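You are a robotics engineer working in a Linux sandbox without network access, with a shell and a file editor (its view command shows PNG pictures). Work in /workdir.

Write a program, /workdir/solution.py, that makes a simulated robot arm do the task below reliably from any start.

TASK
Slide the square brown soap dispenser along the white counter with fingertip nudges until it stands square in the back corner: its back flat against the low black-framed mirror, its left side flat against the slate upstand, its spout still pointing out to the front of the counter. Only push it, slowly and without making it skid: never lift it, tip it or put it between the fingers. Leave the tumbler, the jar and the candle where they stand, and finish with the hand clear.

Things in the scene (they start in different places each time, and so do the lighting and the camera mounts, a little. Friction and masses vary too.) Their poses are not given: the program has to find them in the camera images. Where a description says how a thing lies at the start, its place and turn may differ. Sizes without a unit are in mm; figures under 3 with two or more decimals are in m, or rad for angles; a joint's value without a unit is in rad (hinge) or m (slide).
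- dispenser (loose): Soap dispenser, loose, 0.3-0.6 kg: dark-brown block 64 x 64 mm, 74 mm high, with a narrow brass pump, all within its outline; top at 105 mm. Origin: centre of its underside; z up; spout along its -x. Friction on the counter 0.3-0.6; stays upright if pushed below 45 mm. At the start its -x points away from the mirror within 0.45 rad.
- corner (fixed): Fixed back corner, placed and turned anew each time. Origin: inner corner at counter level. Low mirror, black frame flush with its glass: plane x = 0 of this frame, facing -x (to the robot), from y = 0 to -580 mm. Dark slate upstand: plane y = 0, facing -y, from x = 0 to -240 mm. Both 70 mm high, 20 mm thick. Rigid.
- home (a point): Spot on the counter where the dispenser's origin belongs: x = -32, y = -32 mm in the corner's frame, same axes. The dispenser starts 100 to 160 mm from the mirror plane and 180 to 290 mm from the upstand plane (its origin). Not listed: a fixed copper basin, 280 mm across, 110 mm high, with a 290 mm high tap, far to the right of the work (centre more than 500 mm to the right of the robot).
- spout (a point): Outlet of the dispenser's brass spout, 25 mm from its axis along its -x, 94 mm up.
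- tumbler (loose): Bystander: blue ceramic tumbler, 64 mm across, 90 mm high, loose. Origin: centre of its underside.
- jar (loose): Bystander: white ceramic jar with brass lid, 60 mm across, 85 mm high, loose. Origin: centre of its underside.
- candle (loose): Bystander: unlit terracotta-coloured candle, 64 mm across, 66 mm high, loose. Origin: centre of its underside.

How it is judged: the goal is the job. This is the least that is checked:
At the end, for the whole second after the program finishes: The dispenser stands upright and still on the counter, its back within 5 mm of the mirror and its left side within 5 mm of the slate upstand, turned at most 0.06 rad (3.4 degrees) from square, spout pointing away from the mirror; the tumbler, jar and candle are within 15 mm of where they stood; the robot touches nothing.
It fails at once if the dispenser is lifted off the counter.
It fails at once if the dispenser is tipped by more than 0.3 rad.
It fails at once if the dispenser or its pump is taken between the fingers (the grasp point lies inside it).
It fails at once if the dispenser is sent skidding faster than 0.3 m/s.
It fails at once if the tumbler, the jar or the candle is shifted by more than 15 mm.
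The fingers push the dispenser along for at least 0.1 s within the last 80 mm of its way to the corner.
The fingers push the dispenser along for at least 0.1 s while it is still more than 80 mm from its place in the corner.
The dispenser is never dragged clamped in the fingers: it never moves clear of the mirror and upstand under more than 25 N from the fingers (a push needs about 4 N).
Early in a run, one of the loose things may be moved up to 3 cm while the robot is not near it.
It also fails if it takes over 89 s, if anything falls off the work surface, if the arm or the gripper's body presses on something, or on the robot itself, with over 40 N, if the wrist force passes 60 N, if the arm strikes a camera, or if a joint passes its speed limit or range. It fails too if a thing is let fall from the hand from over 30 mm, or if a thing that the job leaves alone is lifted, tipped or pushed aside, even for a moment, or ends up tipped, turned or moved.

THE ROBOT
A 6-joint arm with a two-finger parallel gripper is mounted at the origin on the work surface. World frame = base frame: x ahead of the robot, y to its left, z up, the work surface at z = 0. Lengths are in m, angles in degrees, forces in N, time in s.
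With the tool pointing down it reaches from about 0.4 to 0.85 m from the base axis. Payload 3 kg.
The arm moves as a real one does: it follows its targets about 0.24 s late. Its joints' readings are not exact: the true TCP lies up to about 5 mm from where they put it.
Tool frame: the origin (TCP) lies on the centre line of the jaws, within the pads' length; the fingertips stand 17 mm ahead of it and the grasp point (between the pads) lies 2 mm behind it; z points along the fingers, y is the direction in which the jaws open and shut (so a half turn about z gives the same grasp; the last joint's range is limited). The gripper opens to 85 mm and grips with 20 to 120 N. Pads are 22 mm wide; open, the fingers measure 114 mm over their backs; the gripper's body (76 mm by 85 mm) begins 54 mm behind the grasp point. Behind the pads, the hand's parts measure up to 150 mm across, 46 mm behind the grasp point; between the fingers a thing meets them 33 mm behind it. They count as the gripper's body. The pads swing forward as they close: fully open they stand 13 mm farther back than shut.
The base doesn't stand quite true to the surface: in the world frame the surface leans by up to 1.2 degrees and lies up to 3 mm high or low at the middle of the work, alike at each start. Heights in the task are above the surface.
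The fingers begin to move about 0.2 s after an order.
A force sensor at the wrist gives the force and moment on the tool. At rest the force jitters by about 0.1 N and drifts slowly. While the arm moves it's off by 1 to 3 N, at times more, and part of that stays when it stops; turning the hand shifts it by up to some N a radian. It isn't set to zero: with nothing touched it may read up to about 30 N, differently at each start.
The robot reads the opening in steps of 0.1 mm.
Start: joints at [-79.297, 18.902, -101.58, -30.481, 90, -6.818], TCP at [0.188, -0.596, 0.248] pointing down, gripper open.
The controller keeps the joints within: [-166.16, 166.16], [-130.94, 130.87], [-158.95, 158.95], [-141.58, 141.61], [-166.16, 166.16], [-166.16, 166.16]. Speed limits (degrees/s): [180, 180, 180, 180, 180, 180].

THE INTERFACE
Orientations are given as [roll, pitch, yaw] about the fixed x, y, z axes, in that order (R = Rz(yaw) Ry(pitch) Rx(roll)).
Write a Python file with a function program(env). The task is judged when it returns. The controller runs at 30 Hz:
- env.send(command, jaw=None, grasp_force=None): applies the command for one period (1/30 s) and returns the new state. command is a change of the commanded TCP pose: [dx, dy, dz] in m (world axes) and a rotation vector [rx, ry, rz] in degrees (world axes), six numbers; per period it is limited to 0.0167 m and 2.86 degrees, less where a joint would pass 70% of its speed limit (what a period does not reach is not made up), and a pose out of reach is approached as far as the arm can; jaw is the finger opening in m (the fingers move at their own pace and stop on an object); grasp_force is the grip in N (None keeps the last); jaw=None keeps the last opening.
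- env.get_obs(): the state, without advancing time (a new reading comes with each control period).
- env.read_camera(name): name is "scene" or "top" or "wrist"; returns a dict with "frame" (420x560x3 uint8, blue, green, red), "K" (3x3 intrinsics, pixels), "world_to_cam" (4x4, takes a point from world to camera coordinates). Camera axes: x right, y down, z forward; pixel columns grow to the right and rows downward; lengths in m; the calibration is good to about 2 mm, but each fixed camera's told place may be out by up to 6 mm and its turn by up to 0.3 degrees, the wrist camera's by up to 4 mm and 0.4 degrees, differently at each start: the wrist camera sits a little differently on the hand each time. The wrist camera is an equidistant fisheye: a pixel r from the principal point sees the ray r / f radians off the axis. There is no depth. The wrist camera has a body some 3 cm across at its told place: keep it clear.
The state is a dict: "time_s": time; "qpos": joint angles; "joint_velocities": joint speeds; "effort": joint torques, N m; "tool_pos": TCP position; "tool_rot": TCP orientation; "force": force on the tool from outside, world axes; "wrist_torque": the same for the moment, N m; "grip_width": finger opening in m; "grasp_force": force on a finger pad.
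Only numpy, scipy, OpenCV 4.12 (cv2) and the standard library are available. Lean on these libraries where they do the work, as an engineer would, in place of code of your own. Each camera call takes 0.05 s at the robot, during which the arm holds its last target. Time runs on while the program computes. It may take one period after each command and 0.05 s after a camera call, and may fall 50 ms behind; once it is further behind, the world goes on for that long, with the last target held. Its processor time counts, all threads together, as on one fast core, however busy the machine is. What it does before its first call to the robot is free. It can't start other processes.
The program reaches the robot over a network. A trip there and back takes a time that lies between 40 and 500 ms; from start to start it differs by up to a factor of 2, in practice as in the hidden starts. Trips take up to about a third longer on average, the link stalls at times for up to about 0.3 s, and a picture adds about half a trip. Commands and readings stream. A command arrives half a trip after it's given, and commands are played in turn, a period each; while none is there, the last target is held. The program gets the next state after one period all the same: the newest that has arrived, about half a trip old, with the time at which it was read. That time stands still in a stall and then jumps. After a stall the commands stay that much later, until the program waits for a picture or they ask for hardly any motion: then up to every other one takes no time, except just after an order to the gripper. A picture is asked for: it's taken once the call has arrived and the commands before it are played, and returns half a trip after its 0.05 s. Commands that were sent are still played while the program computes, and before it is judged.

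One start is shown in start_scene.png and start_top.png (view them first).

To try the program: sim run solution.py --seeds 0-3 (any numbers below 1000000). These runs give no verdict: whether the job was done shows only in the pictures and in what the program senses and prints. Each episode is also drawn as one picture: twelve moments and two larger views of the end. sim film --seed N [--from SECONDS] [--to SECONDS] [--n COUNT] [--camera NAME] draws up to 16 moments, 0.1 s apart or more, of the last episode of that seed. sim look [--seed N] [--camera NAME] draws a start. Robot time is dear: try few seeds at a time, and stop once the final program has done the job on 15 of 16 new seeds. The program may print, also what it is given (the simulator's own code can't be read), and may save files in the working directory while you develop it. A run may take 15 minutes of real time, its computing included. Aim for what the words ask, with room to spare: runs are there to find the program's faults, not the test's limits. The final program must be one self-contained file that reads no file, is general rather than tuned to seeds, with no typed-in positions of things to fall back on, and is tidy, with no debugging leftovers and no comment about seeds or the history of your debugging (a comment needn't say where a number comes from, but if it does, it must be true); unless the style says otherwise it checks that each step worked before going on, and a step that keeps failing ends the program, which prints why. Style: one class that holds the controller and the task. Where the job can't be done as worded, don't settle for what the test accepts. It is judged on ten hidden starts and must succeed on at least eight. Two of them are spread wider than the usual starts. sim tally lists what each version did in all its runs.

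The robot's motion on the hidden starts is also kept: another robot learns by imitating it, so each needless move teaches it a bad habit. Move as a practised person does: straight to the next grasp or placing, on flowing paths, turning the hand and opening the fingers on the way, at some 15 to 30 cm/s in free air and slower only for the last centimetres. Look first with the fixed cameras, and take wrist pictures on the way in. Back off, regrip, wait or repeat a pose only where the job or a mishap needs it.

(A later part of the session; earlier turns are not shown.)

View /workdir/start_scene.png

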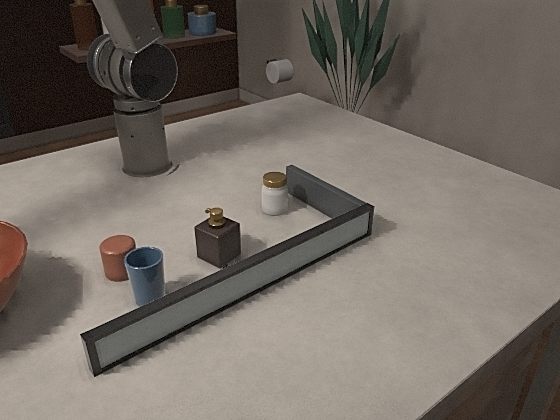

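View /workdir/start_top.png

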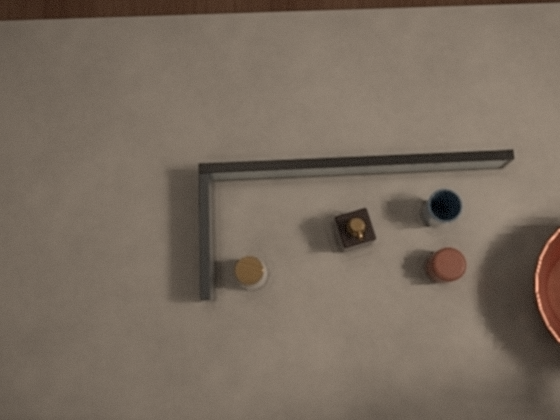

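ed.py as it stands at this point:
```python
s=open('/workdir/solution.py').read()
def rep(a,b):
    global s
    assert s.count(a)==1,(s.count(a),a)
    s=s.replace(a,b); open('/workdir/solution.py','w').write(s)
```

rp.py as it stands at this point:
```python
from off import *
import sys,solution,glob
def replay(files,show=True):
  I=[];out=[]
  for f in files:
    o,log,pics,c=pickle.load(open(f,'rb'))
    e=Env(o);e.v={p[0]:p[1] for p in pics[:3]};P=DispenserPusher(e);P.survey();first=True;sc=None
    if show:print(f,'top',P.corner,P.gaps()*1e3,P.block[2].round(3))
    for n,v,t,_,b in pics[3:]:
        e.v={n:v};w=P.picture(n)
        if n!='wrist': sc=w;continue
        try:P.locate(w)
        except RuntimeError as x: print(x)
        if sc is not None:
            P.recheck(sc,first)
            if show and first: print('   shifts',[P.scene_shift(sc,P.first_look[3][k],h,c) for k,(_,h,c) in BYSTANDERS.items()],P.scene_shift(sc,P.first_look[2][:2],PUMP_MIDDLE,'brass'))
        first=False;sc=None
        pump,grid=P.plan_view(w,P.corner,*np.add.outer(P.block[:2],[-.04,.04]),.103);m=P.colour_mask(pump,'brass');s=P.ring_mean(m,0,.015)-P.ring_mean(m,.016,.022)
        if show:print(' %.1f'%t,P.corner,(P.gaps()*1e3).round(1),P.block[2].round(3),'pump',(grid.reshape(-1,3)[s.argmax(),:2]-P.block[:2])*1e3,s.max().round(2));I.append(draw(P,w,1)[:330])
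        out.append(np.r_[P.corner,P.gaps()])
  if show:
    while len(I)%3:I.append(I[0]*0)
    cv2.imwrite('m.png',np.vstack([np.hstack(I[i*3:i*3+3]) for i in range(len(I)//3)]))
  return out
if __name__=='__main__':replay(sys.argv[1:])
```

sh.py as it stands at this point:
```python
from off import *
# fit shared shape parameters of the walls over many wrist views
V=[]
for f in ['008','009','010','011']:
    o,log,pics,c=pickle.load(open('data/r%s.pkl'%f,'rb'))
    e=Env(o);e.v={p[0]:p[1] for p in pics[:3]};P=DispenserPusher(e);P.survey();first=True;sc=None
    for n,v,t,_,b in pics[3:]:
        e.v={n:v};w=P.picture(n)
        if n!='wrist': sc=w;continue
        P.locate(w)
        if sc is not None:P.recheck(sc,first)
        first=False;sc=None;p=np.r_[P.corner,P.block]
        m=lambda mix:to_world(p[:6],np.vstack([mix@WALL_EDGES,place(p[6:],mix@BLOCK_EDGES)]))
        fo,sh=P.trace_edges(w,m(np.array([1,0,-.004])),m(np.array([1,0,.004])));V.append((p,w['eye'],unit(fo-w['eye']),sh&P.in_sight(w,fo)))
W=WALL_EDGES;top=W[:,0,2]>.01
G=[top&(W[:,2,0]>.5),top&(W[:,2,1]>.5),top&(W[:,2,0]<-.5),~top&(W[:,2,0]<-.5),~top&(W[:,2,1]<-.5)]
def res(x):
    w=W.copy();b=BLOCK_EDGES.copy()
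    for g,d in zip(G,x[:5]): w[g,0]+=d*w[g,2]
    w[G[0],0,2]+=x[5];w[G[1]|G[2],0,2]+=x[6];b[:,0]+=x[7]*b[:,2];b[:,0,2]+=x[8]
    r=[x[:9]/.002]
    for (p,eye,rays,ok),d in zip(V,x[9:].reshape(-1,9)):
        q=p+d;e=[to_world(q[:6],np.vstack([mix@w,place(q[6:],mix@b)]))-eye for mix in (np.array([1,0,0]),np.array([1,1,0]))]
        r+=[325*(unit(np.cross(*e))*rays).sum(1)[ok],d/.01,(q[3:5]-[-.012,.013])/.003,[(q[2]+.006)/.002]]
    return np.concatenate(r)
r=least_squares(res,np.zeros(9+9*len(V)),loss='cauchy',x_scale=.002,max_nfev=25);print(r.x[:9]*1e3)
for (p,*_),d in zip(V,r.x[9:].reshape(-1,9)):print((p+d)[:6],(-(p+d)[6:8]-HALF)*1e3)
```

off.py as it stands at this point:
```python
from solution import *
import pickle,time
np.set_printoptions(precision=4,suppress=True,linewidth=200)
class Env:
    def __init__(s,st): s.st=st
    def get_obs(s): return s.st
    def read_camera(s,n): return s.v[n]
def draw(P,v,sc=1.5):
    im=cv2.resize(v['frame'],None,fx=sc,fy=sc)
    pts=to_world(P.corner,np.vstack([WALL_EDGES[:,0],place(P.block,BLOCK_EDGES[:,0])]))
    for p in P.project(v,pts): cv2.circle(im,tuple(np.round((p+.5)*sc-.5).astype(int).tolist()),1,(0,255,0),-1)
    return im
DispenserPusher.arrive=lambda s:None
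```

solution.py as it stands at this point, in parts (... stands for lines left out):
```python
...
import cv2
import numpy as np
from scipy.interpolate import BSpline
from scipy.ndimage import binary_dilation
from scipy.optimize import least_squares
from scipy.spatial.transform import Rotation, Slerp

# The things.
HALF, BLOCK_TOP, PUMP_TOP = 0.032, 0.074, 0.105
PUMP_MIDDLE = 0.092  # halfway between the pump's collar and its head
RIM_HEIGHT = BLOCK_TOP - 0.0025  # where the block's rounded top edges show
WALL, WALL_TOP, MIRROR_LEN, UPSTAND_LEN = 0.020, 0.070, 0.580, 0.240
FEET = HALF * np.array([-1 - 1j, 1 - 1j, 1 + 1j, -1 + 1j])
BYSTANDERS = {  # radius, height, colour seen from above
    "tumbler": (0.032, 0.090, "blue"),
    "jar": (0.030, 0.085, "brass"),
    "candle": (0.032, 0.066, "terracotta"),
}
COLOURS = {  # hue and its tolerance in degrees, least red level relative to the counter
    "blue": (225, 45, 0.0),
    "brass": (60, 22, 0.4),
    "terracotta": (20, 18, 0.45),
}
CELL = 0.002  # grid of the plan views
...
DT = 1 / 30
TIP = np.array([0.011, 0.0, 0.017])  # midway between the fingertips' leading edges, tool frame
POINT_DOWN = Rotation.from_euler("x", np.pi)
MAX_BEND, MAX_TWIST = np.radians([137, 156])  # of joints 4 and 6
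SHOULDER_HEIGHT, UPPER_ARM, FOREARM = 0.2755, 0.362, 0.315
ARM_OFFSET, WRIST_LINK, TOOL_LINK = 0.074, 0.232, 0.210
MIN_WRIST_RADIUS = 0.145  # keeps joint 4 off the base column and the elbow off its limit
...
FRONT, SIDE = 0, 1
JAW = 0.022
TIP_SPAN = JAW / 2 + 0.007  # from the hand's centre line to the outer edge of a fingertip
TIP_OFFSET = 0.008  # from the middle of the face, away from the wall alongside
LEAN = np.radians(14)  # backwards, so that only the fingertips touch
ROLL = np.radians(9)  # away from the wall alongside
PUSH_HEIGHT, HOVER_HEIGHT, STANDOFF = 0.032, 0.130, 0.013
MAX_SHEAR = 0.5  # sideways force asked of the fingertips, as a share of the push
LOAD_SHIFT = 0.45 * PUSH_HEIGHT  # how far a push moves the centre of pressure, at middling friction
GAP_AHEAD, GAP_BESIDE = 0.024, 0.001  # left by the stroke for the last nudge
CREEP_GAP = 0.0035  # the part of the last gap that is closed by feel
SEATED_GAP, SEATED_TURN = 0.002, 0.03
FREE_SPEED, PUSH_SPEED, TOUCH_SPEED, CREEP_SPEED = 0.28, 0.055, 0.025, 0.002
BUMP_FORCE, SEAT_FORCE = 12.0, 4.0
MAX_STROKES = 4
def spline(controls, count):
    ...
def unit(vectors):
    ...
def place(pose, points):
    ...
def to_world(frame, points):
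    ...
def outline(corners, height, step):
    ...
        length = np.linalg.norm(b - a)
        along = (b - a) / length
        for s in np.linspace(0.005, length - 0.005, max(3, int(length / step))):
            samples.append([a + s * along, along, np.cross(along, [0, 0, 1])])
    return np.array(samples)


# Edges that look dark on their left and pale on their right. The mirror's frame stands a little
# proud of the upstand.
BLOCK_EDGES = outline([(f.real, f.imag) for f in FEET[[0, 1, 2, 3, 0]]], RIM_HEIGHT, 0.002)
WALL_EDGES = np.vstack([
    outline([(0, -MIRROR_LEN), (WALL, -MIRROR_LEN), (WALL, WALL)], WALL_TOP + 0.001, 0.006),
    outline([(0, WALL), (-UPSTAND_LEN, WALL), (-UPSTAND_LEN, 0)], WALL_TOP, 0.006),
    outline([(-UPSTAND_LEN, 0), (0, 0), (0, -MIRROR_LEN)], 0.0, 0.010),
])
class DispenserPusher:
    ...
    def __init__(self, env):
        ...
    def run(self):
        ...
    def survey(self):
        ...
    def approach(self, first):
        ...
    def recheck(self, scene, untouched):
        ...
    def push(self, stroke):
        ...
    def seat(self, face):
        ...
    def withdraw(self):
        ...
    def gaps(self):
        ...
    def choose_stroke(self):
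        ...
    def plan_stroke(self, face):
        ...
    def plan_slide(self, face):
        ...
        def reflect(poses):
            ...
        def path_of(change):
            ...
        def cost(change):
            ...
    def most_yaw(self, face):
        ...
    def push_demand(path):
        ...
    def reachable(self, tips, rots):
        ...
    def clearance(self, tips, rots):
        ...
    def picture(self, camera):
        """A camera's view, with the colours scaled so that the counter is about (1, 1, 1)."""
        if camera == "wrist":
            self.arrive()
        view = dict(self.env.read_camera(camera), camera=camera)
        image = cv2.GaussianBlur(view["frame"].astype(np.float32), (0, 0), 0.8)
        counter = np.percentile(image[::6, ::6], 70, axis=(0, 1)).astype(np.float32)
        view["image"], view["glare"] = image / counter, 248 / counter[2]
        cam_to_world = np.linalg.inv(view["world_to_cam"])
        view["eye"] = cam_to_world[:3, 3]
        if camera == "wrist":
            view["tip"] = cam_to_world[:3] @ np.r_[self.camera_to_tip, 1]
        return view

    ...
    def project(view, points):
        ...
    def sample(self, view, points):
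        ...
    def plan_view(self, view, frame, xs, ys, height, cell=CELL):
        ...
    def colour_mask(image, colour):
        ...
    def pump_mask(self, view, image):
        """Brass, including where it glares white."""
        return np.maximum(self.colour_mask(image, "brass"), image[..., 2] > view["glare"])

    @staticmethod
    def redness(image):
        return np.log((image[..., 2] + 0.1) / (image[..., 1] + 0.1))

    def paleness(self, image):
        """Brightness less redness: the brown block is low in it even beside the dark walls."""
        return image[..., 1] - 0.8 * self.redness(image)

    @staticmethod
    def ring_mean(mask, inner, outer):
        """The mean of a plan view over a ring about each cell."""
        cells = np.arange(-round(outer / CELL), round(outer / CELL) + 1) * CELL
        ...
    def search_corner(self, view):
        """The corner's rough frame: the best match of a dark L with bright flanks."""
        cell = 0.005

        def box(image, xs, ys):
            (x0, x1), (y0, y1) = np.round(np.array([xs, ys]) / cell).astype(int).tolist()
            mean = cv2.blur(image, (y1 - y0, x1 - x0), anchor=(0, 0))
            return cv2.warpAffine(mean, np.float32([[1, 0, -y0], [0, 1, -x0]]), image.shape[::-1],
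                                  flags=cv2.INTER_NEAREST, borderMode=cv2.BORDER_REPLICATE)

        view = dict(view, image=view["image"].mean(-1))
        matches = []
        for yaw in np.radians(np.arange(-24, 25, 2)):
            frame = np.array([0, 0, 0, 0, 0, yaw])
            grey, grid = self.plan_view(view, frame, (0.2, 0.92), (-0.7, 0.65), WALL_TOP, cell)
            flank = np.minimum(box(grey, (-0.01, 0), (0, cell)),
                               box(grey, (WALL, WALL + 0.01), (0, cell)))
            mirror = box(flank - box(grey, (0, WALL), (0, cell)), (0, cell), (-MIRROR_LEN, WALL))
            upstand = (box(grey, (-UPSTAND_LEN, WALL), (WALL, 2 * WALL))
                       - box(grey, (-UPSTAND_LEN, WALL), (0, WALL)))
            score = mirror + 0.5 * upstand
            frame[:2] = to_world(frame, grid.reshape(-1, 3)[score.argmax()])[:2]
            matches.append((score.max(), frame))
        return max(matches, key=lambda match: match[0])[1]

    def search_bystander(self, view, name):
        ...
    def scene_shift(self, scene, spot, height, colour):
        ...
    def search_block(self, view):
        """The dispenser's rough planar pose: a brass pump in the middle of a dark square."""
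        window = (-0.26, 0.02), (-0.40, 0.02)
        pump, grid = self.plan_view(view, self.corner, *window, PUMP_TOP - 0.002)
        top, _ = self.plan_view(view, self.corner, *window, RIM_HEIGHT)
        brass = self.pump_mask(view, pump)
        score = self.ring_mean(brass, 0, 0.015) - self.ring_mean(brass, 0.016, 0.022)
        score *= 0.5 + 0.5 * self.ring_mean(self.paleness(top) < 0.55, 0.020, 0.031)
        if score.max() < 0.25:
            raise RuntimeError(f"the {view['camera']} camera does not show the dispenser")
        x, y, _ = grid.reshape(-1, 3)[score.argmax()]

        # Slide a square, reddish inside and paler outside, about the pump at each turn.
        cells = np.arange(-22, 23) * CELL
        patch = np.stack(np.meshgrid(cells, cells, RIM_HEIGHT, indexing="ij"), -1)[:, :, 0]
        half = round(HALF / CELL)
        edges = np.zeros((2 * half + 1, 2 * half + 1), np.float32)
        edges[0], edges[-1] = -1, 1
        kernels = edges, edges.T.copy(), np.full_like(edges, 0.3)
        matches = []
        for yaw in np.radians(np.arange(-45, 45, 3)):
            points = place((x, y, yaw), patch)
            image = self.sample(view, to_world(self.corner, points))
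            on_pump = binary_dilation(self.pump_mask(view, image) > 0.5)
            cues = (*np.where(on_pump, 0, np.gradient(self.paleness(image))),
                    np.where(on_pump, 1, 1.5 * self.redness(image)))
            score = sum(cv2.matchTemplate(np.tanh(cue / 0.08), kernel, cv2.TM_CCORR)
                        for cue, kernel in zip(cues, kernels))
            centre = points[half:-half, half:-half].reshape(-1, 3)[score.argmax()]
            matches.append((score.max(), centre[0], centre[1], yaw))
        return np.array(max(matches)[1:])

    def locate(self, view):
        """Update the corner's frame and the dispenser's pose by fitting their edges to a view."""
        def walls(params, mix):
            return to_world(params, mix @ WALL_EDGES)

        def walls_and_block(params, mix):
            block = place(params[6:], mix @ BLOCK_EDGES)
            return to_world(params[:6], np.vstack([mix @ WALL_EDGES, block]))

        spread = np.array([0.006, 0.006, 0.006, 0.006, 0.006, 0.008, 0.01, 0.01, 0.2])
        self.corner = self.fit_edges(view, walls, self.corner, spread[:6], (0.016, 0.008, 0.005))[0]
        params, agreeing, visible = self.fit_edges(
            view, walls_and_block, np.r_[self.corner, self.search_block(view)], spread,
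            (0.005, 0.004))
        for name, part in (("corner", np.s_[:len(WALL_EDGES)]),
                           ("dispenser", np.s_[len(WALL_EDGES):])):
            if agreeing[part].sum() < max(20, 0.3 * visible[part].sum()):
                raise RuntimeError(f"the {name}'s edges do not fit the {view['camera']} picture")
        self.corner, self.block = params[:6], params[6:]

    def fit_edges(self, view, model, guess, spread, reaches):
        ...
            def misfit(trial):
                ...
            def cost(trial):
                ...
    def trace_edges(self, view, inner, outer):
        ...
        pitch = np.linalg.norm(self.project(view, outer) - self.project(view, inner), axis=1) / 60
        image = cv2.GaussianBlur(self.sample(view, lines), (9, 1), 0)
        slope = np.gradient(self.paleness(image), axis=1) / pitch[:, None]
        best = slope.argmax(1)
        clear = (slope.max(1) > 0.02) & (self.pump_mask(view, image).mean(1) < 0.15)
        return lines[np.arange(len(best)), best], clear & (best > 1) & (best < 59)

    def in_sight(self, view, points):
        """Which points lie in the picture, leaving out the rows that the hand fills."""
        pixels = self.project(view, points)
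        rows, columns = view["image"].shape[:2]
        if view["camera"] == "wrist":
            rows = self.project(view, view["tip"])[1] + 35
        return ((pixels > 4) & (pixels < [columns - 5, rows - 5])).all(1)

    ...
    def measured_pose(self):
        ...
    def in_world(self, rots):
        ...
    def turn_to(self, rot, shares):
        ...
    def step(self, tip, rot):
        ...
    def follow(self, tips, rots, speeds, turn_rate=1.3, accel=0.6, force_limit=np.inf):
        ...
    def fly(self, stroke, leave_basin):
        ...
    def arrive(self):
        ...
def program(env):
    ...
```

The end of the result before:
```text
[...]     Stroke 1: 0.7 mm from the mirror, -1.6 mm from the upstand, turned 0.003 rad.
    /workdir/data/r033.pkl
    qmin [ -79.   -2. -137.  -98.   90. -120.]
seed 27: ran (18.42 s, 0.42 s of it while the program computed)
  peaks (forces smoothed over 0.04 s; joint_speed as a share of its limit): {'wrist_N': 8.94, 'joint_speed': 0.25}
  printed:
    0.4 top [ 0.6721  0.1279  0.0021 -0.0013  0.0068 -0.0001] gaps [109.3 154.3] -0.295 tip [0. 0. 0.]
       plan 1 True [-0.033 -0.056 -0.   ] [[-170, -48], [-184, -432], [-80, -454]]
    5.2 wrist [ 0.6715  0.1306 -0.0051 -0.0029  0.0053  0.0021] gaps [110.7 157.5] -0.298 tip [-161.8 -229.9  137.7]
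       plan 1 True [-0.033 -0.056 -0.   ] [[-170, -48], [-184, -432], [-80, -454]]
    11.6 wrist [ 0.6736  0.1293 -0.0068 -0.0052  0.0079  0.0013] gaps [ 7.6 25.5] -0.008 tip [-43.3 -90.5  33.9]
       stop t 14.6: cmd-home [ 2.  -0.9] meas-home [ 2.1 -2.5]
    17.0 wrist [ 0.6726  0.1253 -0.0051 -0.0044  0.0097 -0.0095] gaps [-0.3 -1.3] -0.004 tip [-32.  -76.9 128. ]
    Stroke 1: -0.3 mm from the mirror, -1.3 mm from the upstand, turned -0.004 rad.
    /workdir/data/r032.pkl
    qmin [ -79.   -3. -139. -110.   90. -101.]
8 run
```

```bash
cd /workdir; sed -i "s/    if show:print(f,'top',P.corner,P.gaps()\*1e3,P.block\[2\].round(3))/&;I.append(draw(P,P.picture('top'),1.4)[130:460,200:760])/" rp.py; python3 rp.py data/r026.pkl data/r030.pkl data/r031.pkl data/r025.pkl
```

View /workdir/m.png

```text
data/r026.pkl top [ 0.6421  0.167  -0.0094  0.0023 -0.0024 -0.0551] [ 49.1559 225.8653] -0.142
   shifts [array([0., 0.]), array([0., 0.]), array([0., 0.])] [0. 0.]
 4.8 [ 0.644   0.1685 -0.0009 -0.003   0.0034 -0.0459] [ 55.8 225.9] -0.151 pump [0. 0.] 0.73
 11.7 [ 0.6452  0.1637  0.0076 -0.0038  0.0055 -0.0426] [ 5.2 18.9] -0.015 pump [-8. -4.] 0.66
the corner's edges do not fit the wrist picture
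 15.9 [ 0.6493  0.1627  0.0095 -0.0037  0.0059 -0.0441] [ 5.2 18.9] -0.015 pump [-2.  0.] 0.82
data/r030.pkl top [ 0.5603  0.1717 -0.0053 -0.0026  0.0108  0.0387] [ 82.059  167.2499] -0.077
   shifts [array([0., 0.]), array([0., 0.]), array([0., 0.])] [0. 0.]
 4.7 [ 0.5618  0.1661 -0.0054 -0.0051  0.0102  0.0429] [ 83.5 167.2] -0.091 pump [0. 0.] 0.75
the wrist camera does not show the dispenser
 11.0 [ 0.5645  0.1655 -0.0059 -0.0056  0.0116  0.0405] [ 83.5 167.2] -0.091 pump [-40. -40.] 0.0
data/r031.pkl top [ 0.5559  0.1832 -0.0007 -0.0018  0.0102  0.0082] [ 85.4437 264.6125] 0.368
   shifts [array([0., 0.]), array([0., 0.]), array([0., 0.])] [0. 0.]
 5.1 [ 0.5691  0.1794 -0.003  -0.002   0.0097  0.0166] [100.2 264.6] 0.361 pump [0. 0.] 0.74
 14.4 [ 0.5728  0.1738 -0.0029 -0.0015  0.0122  0.0182] [ 2.2 27.1] -0.014 pump [0. 0.] 0.65
data/r025.pkl top [ 0.6279  0.2614 -0.0052  0.      0.0094 -0.0168] [124.6127 146.5698] -0.234
   shifts [array([0., 0.]), array([0., 0.]), array([0., 0.])] [0. 0.]
 5.8 [ 0.6308  0.2619 -0.0068 -0.0042  0.0098 -0.0105] [125.7 146.6] -0.252 pump [0. 2.] 0.79
 12.6 [ 0.6318  0.264  -0.0075 -0.0083  0.011  -0.0178] [ 1.5 20.5] -0.014 pump [-4.  2.] 0.71
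 19.7 [ 0.6292  0.2598 -0.0034 -0.0119  0.0106 -0.0228] [ 0.2 -2.2] 0.0 pump [-2.  0.] 0.8
```

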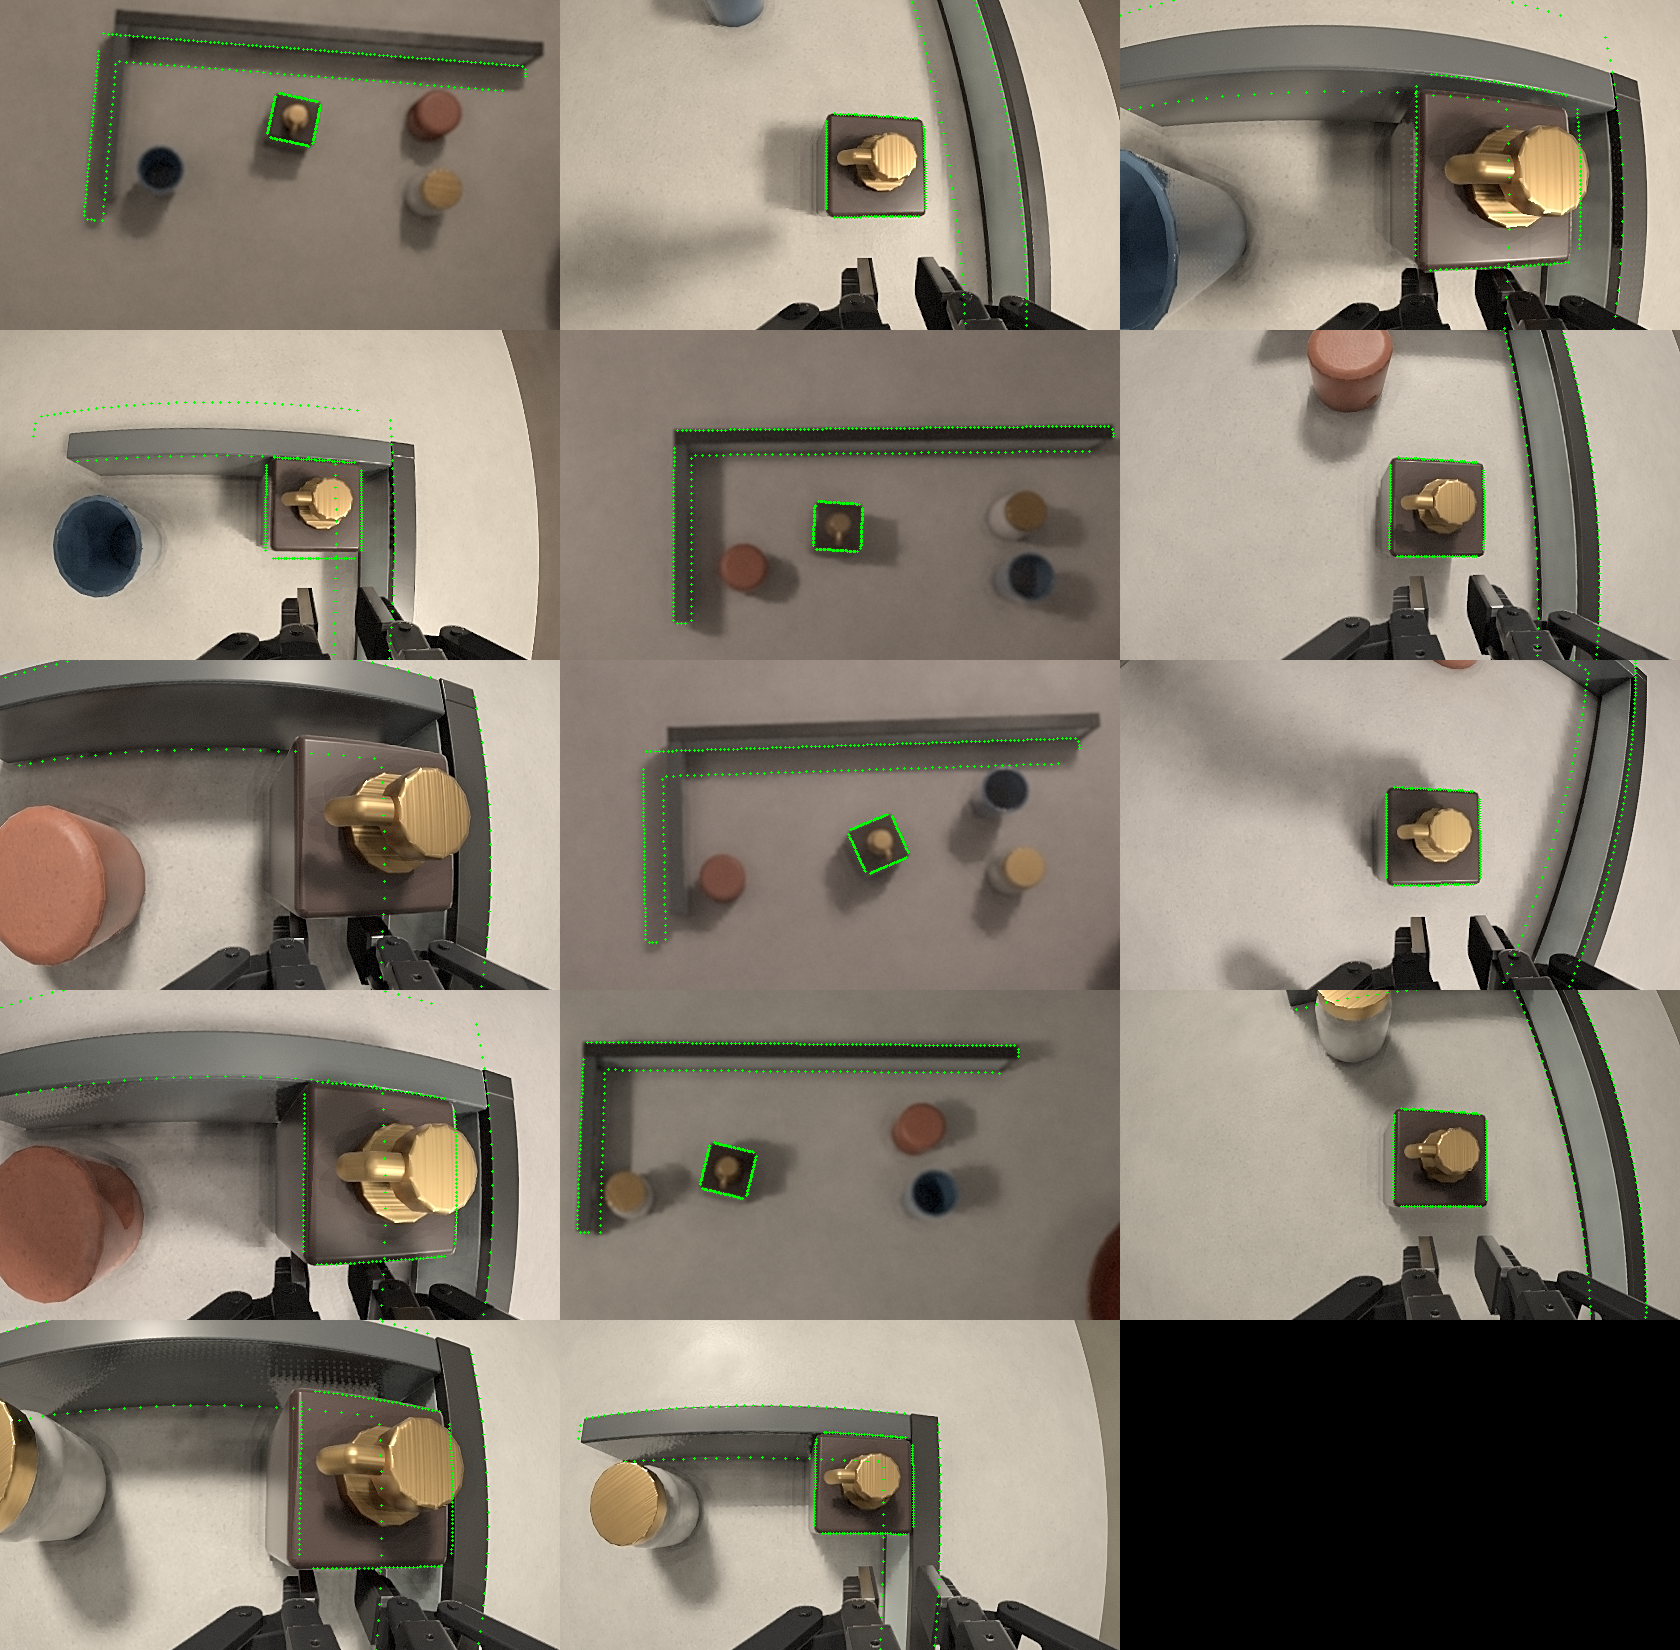

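```bash
cd /workdir; for s in $(seq 100 159); do sim look --seed $s --camera top; done > l.txt; python3 - <<'E'
from ed import rep
rep('''        counter = np.percentile(image[::6, ::6], 70, axis=(0, 1)).astype(np.float32)
''','''        colours = image[::4, ::4].reshape(-1, 3)
        whiteness = colours.min(1)
        counter = np.median(colours[whiteness >= np.percentile(whiteness, 70)], axis=0)
''')
rep('''            cues = (*np.where(on_pump, 0, np.gradient(self.paleness(image))),
                    np.where(on_pump, 1, 1.5 * self.redness(image)))
''','''            cues = ~on_pump * [*np.gradient(self.paleness(image)), 1.5 * self.redness(image)]
''')
from off import *
I=[]
for f in ('026','031','030','025'):
    o,log,pics,c=pickle.load(open('data/r%s.pkl'%f,'rb'))
    e=Env(o);e.v={p[0]:p[1] for p in pics[:3]};P=DispenserPusher(e);v=P.picture('top');s=P.picture('scene')
    g=lambda a:np.dstack([a]*3)
    I.append(np.hstack([v['image']*.8,g(cv2.GaussianBlur(P.redness(v['image']),(0,0),1)*4+.5),s['image']*.8])[80:380])
cv2.imwrite('m.png',np.clip(np.vstack(I)*255,0,255))
E
```

View /workdir/m.png

```text
[ WARN:0@0.748] global loadsave.cpp:1063 imwrite_ Unsupported depth image for selected encoder is fallbacked to CV_8U.
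```

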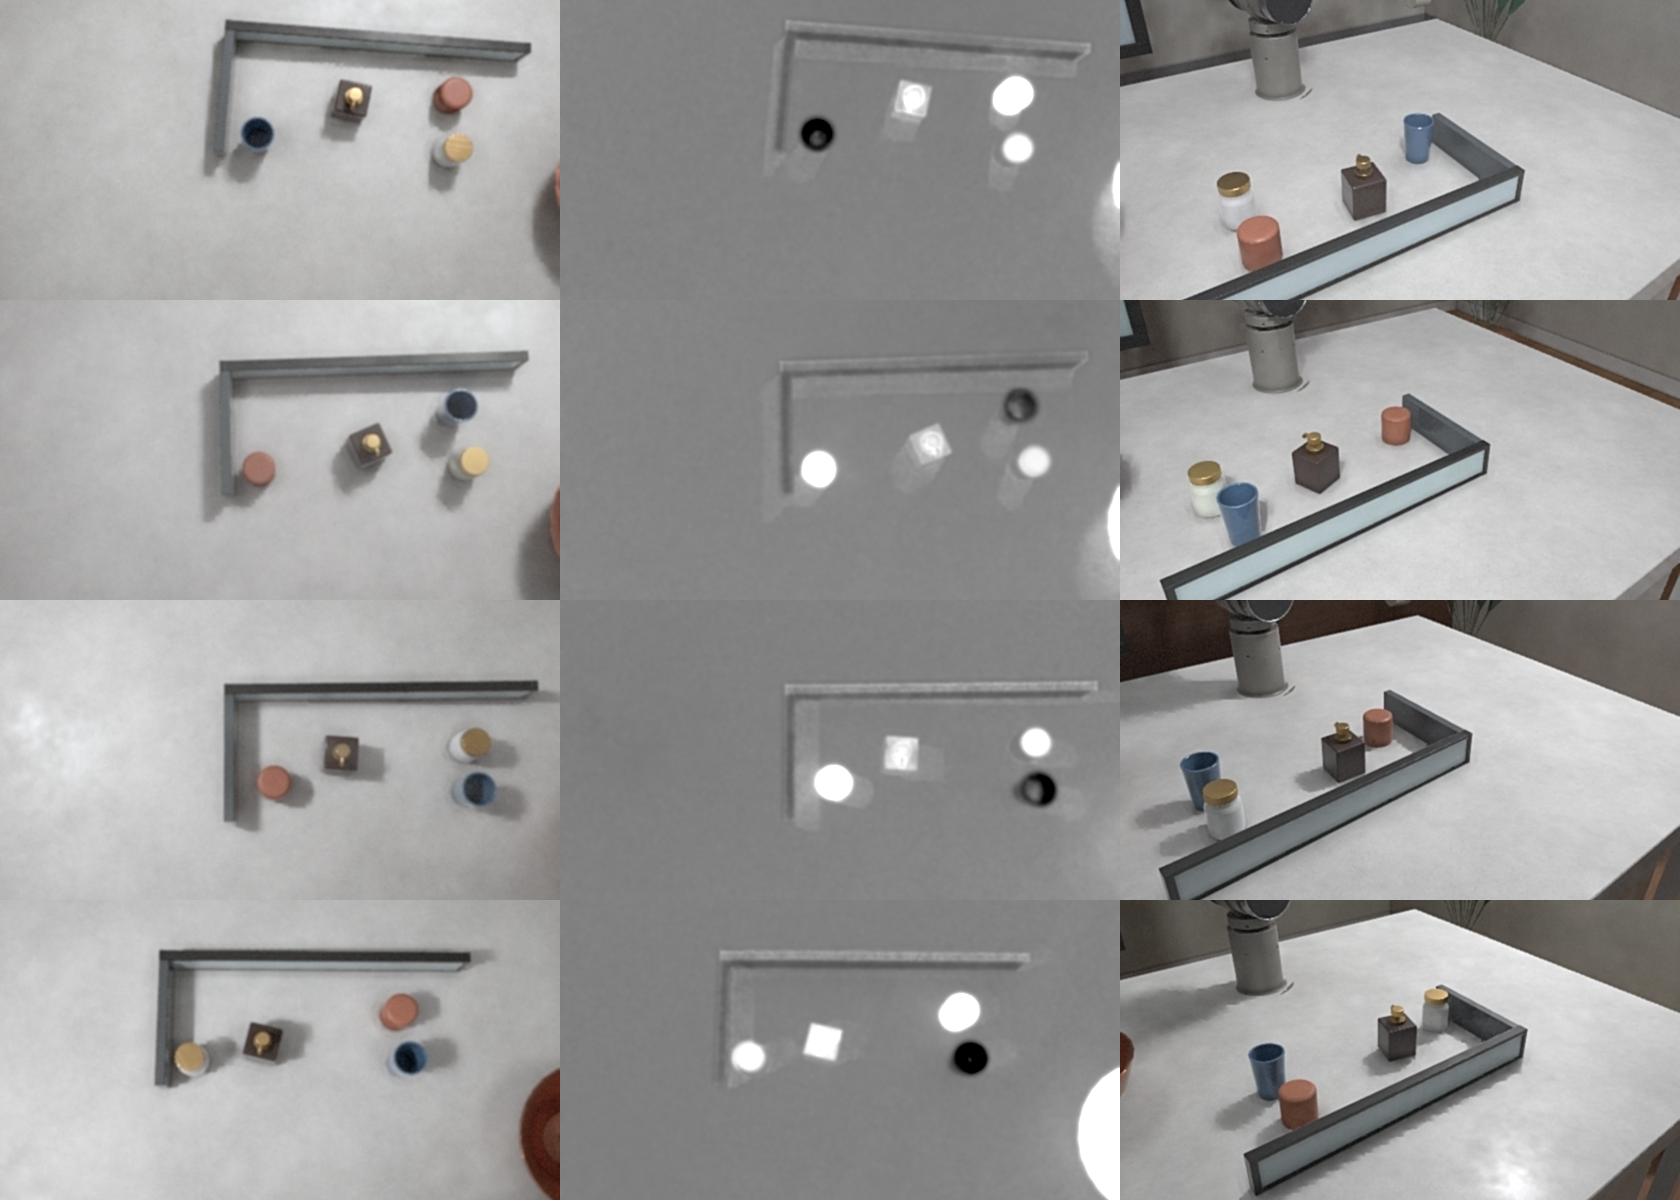

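```bash
cd /workdir; python3 - <<'E'
import ed
from ed import rep
def between(a,b): 
    s=ed.s; i=s.index(a); return s[i:s.index(b,i)]
rep(between("# Edges that look dark","\n\nclass "),'''# The edges that are fitted to pictures. Each is darker on its left than on its right. The number
# weighs redness against brightness: slate is bluer than its surroundings, the block is redder.
EDGE_GROUPS = {
    "mirror": (outline([(0, -MIRROR_LEN), (WALL, -MIRROR_LEN), (WALL, WALL), (0, WALL)],
                       FRAME_TOP, 0.006), 0.0),
    "upstand": (outline([(0, WALL), (-UPSTAND_LEN, WALL), (-UPSTAND_LEN, 0)],
                        WALL_TOP, 0.006), 2.5),
    "mirror's foot": (outline([(0, 0), (0, -MIRROR_LEN)], 0.0, 0.010), 0.0),
    "upstand's foot": (outline([(-UPSTAND_LEN, 0), (0, 0)], 0.0, 0.010), 1.0),
    "dispenser": (outline([(f.real, f.imag) for f in FEET[[0, 1, 2, 3, 0]]],
                          RIM_HEIGHT, 0.002), -1.0),
}
EDGES = np.vstack([edges for edges, _ in EDGE_GROUPS.values()])
EDGE_NAMES = np.array([name for name, (edges, _) in EDGE_GROUPS.items() for _ in edges])
EDGE_TINTS = np.array([tint for edges, tint in EDGE_GROUPS.values() for _ in edges])
ON_BLOCK = EDGE_NAMES == "dispenser"
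''')
rep("FEET = HALF","FRAME_TOP = WALL_TOP + 0.001  # the mirror's frame shows a little proud of the upstand\nFEET = HALF")
rep('''    def paleness(self, image):
        """Brightness less redness: the brown block is low in it even beside the dark walls."""
        return image[..., 1] - 0.8 * self.redness(image)''','''    def paleness(self, image, tint=-1.0):
        """Brightness mixed with redness, which tells dark things from each other and shadows."""
        return image[..., 1] + tint * self.redness(image)''')
rep('a dark L with bright flanks."""','a dark frame, bluish glass and slate."""')
rep(between('        view = dict(view, image=view["image"].mean',"            frame[:2] = to_world"),'''        def groove(image, before, within, after):
            return np.minimum(box(image, *before), box(image, *after)) - box(image, *within)

        def across_mirror(image, *xs):
            depth = groove(image, *((span, (0, cell)) for span in zip(xs, xs[1:])))
            return box(depth, (0, cell), (-MIRROR_LEN, WALL))

        def across_upstand(image, *ys):
            depth = groove(image, *(((0, cell), span) for span in zip(ys, ys[1:])))
            return box(depth, (-UPSTAND_LEN, 0), (0, cell))

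        cues = view["image"][..., 1], np.clip(self.redness(view["image"]), -0.08, 0.08)
        view = dict(view, image=np.dstack(cues))
        matches = []
        for yaw in np.radians(np.arange(-24, 25, 1.5)):
            frame = np.array([0, 0, 0, 0, 0, yaw])
            image, grid = self.plan_view(view, frame, (0.2, 0.92), (-0.7, 0.65), WALL_TOP, cell)
            grey, red = cv2.split(image)
            score = (across_mirror(grey, -0.01, 0, WALL, WALL + 0.01)
                     + 10 * across_mirror(red, -0.04, -0.02, 0, WALL)
                     + 10 * across_upstand(red, -0.025, -0.005, WALL, 2 * WALL))
''')
rep(between("        def walls(params","    def in_sight"),'''        reaches = (0.016, 0.008, 0.005) if view["camera"] == "wrist" else (0.008, 0.005)
        params, _, _ = self.fit_edges(view, np.r_[self.corner, 0, 0, 0], ~ON_BLOCK, reaches)
        self.corner = params[:6]
        params, agreeing, visible = self.fit_edges(
            view, np.r_[self.corner, self.search_block(view)], True, (0.005, 0.004))
        for name in ("mirror", "upstand", "dispenser"):
            seen = visible & (EDGE_NAMES == name)
            if name == "upstand" and seen.sum() < 20:
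                continue
            if agreeing[seen].sum() < max(8, 0.35 * seen.sum()):
                raise RuntimeError(f"the {name}'s edges do not fit the {view['camera']} picture")
        self.corner, self.block = params[:6], params[6:]

    def fit_edges(self, view, guess, wanted, reaches):
        """The corner's frame and the dispenser's pose near a guess that best fit the wanted edges.

        Also returns which edge points agree with the view, and which are in sight.
        """
        def model(params, along=0.0, across=0.0):
            points = np.array([1, along, across]) @ EDGES
            points[ON_BLOCK] = place(params[6:], points[ON_BLOCK])
            return to_world(params[:6], points)

        def misfit(params):
            """Pixels from each traced point to the model's edge."""
            plane = np.cross(model(params) - view["eye"], model(params, along=1) - view["eye"])
            return view["K"][0, 0] * (unit(plane) * unit(traced - view["eye"])).sum(1)

        def cost(params):
            error = misfit(params)[usable] / (reach / 0.004) ** 1.5
            error = np.sign(error) * np.sqrt(np.log1p(error ** 2))
            return np.r_[0.5 * error, (params - guess) / spread]

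        spread = np.array([0.006, 0.006, 0.006, 0.006, 0.006, 0.008, 0.01, 0.01, 0.2])
        best = guess
        for reach in reaches:
            traced, clear = self.trace_edges(view, model(best, across=-reach),
                                             model(best, across=reach))
            visible = self.in_sight(view, model(best)) & self.in_sight(view, traced)
            usable = wanted & visible & clear
            best = least_squares(cost, best, x_scale=spread, ftol=1e-4, max_nfev=30).x
        return best, usable & (abs(misfit(best)) < 2), visible

    def trace_edges(self, view, inner, outer):
        """The point of steepest paling from each inner to outer point, and whether it is clear."""
        lines = np.linspace(inner, outer, 61, axis=1)
        pitch = np.linalg.norm(self.project(view, outer) - self.project(view, inner), axis=1) / 60
        image = cv2.GaussianBlur(self.sample(view, lines), (9, 1), 0)
        slope = np.gradient(self.paleness(image, EDGE_TINTS[:, None]), axis=1) / pitch[:, None]
        best = slope.argmax(1)
        clear = (slope.max(1) > 0.015) & (self.pump_mask(view, image).mean(1) < 0.15)
        return lines[np.arange(len(best)), best], clear & (best > 1) & (best < 59)

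''')
E
sed -i 's/np.vstack(\[WALL_EDGES\[:,0\],place(P.block,BLOCK_EDGES\[:,0\])\])/np.vstack([EDGES[~ON_BLOCK,0],place(P.block,EDGES[ON_BLOCK,0])])[::2]/' off.py
cat > all.sh <<'E'
export OMP_NUM_THREADS=1 OPENBLAS_NUM_THREADS=1; python3 rp.py data/r00[89].pkl data/r01[0189].pkl data/r02[02-9].pkl data/r0[3-9]*.pkl | grep -v shifts | sed 's/\[ 0.[5-7][0-9 ][0-9 ][0-9 ]  0.[^]]*\]//;s/pump.*\] /p/' | paste -s | sed 's/data/\n/g'
E
sh all.sh
cat > t5.py <<'E'
from off import *
o,log,pics,c=pickle.load(open('data/r030.pkl','rb'));I=[]
for l in open('l.txt'):
    e=Env(o);e.v={p[0]:p[1] for p in pics[:3]};e.v['top']=dict(e.v['top'],frame=cv2.imread(l.split()[1]));P=DispenserPusher(e)
    try:P.survey()
    except RuntimeError as x:print(len(I),x);P.block=np.zeros(3)
    v=P.picture('top');im=draw(P,v,1)
    for k,p in P.bystanders.items():cv2.circle(im,P.project(v,to_world(P.corner,np.r_[p,BYSTANDERS[k][1]])).astype(int),3,(0,255,255),-1)
    u,w=P.project(v,P.corner[:3]).astype(int);im=cv2.copyMakeBorder(im,50,200,50,400,0);I.append(im[w+20:w+190,u+25:u+365])
cv2.imwrite('m.png',np.vstack([np.hstack(I[i*5:i*5+5]) for i in range(12)]))
E
python3 t5.py
```

View /workdir/m.png

```text

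/r008.pkl top  [ 94.5941 154.0796] -0.459	 5.0  [ 95.4 154.1] -0.457 p0.78	 10.9  [ 9.4 24.9] 0.004 p0.69	 16.1  [ 0.2 -1.7] 0.004 p0.82	
/r009.pkl top  [ 83.3013 244.8309] 0.005	 5.0  [ 84.2 244.8] 0.01 p0.8	 12.3  [11.2 30.1] -0.003 p0.72	 17.3  [-0.6 -1.8] 0.006 p0.79	
/r010.pkl top  [110.8572 185.3922] -0.315	 5.6  [111.6 185.4] -0.328 p0.75	 12.6  [ 8.5 20.9] 0.003 p0.71	 18.4  [-0.8 -2.3] -0.001 p0.79	
/r011.pkl top  [ 93.8988 254.9152] 0.035	 4.8  [ 94.6 254.9] 0.026 p0.79	 12.5  [ 9.2 13.5] 0.011 p0.68	 15.0  [ 8.5 12.1] 0.009 p0.78	 17.6  [ 8.6 12.4] 0.005 p0.86	 20.3  [ 8.7 12.4] 0.005 p0.87	 27.2  [ 0.2 12.8] -0.004 p0.88	 29.6  [ 0.6 13. ] -0.001 p0.78	 32.5  [ 0.6 13.5] 0.004 p0.67	 37.6  [-1.  -1.8] 0.006 p0.8	
/r018.pkl top  [ 79.219  205.7643] -0.201	 5.0  [ 80.8 205.8] -0.209 p0.81	 11.4  [10.5 25.5] 0.0 p0.46	 17.1  [-0.2 -1.4] -0.004 p0.73	
/r019.pkl top  [ 74.5018 197.3499] -0.016	 4.8  [ 76.  195.3] -0.031 p0.78	 11.2  [10.5 22.9] 0.007 p0.72	 16.7  [ 0.6 -1.5] -0.002 p0.84	
/r020.pkl top  [124.7927 146.9549] -0.24	 5.8  [125.9 147. ] -0.249 p0.78	 12.6  [ 9.  19.6] -0.017 p0.72	 19.9  [ 3.4 -1.7] 0.002 p0.79	 22.4  [ 3.3 -1.7] -0.006 p0.85	 25.1  [ 3.1 -1.6] -0.005 p0.81	 31.6  [-0.5 -1.8] -0.002 p0.87	
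/r022.pkl top  [125.1735 209.2058] -0.394	 5.0  [126.4 209.2] -0.399 p0.75	 12.0  [ 7.4 26. ] 0.005 p0.69	 17.8  [-0.5 -1.9] 0.003 p0.81	
/r023.pkl top  [120.3708 204.4254] -0.224	 5.6  [122.3 202.4] -0.227 p0.73	 12.9  [ 9.4 25.3] 0.003 p0.69	 19.5  [ 0.4 -1.6] 0.004 p0.84
Traceback (most recent call last):
  File "/workdir/rp.py", line 25, in <module>
    if __name__=='__main__':replay(sys.argv[1:])
                            ~~~~~~^^^^^^^^^^^^^^
  File "/workdir/rp.py", line 7, in replay
    e=Env(o);e.v={p[0]:p[1] for p in pics[:3]};P=DispenserPusher(e);P.survey();first=True;sc=None
                                                                    ~~~~~~~~^^
  File "/workdir/solution.py", line 150, in survey
    self.locate(top)
    ~~~~~~~~~~~^^^^^
  File "/workdir/solution.py", line 551, in locate
    raise RuntimeError(f"the {name}'s edges do not fit the {view['camera']} picture")
RuntimeError: the upstand's edges do not fit the top picture
```

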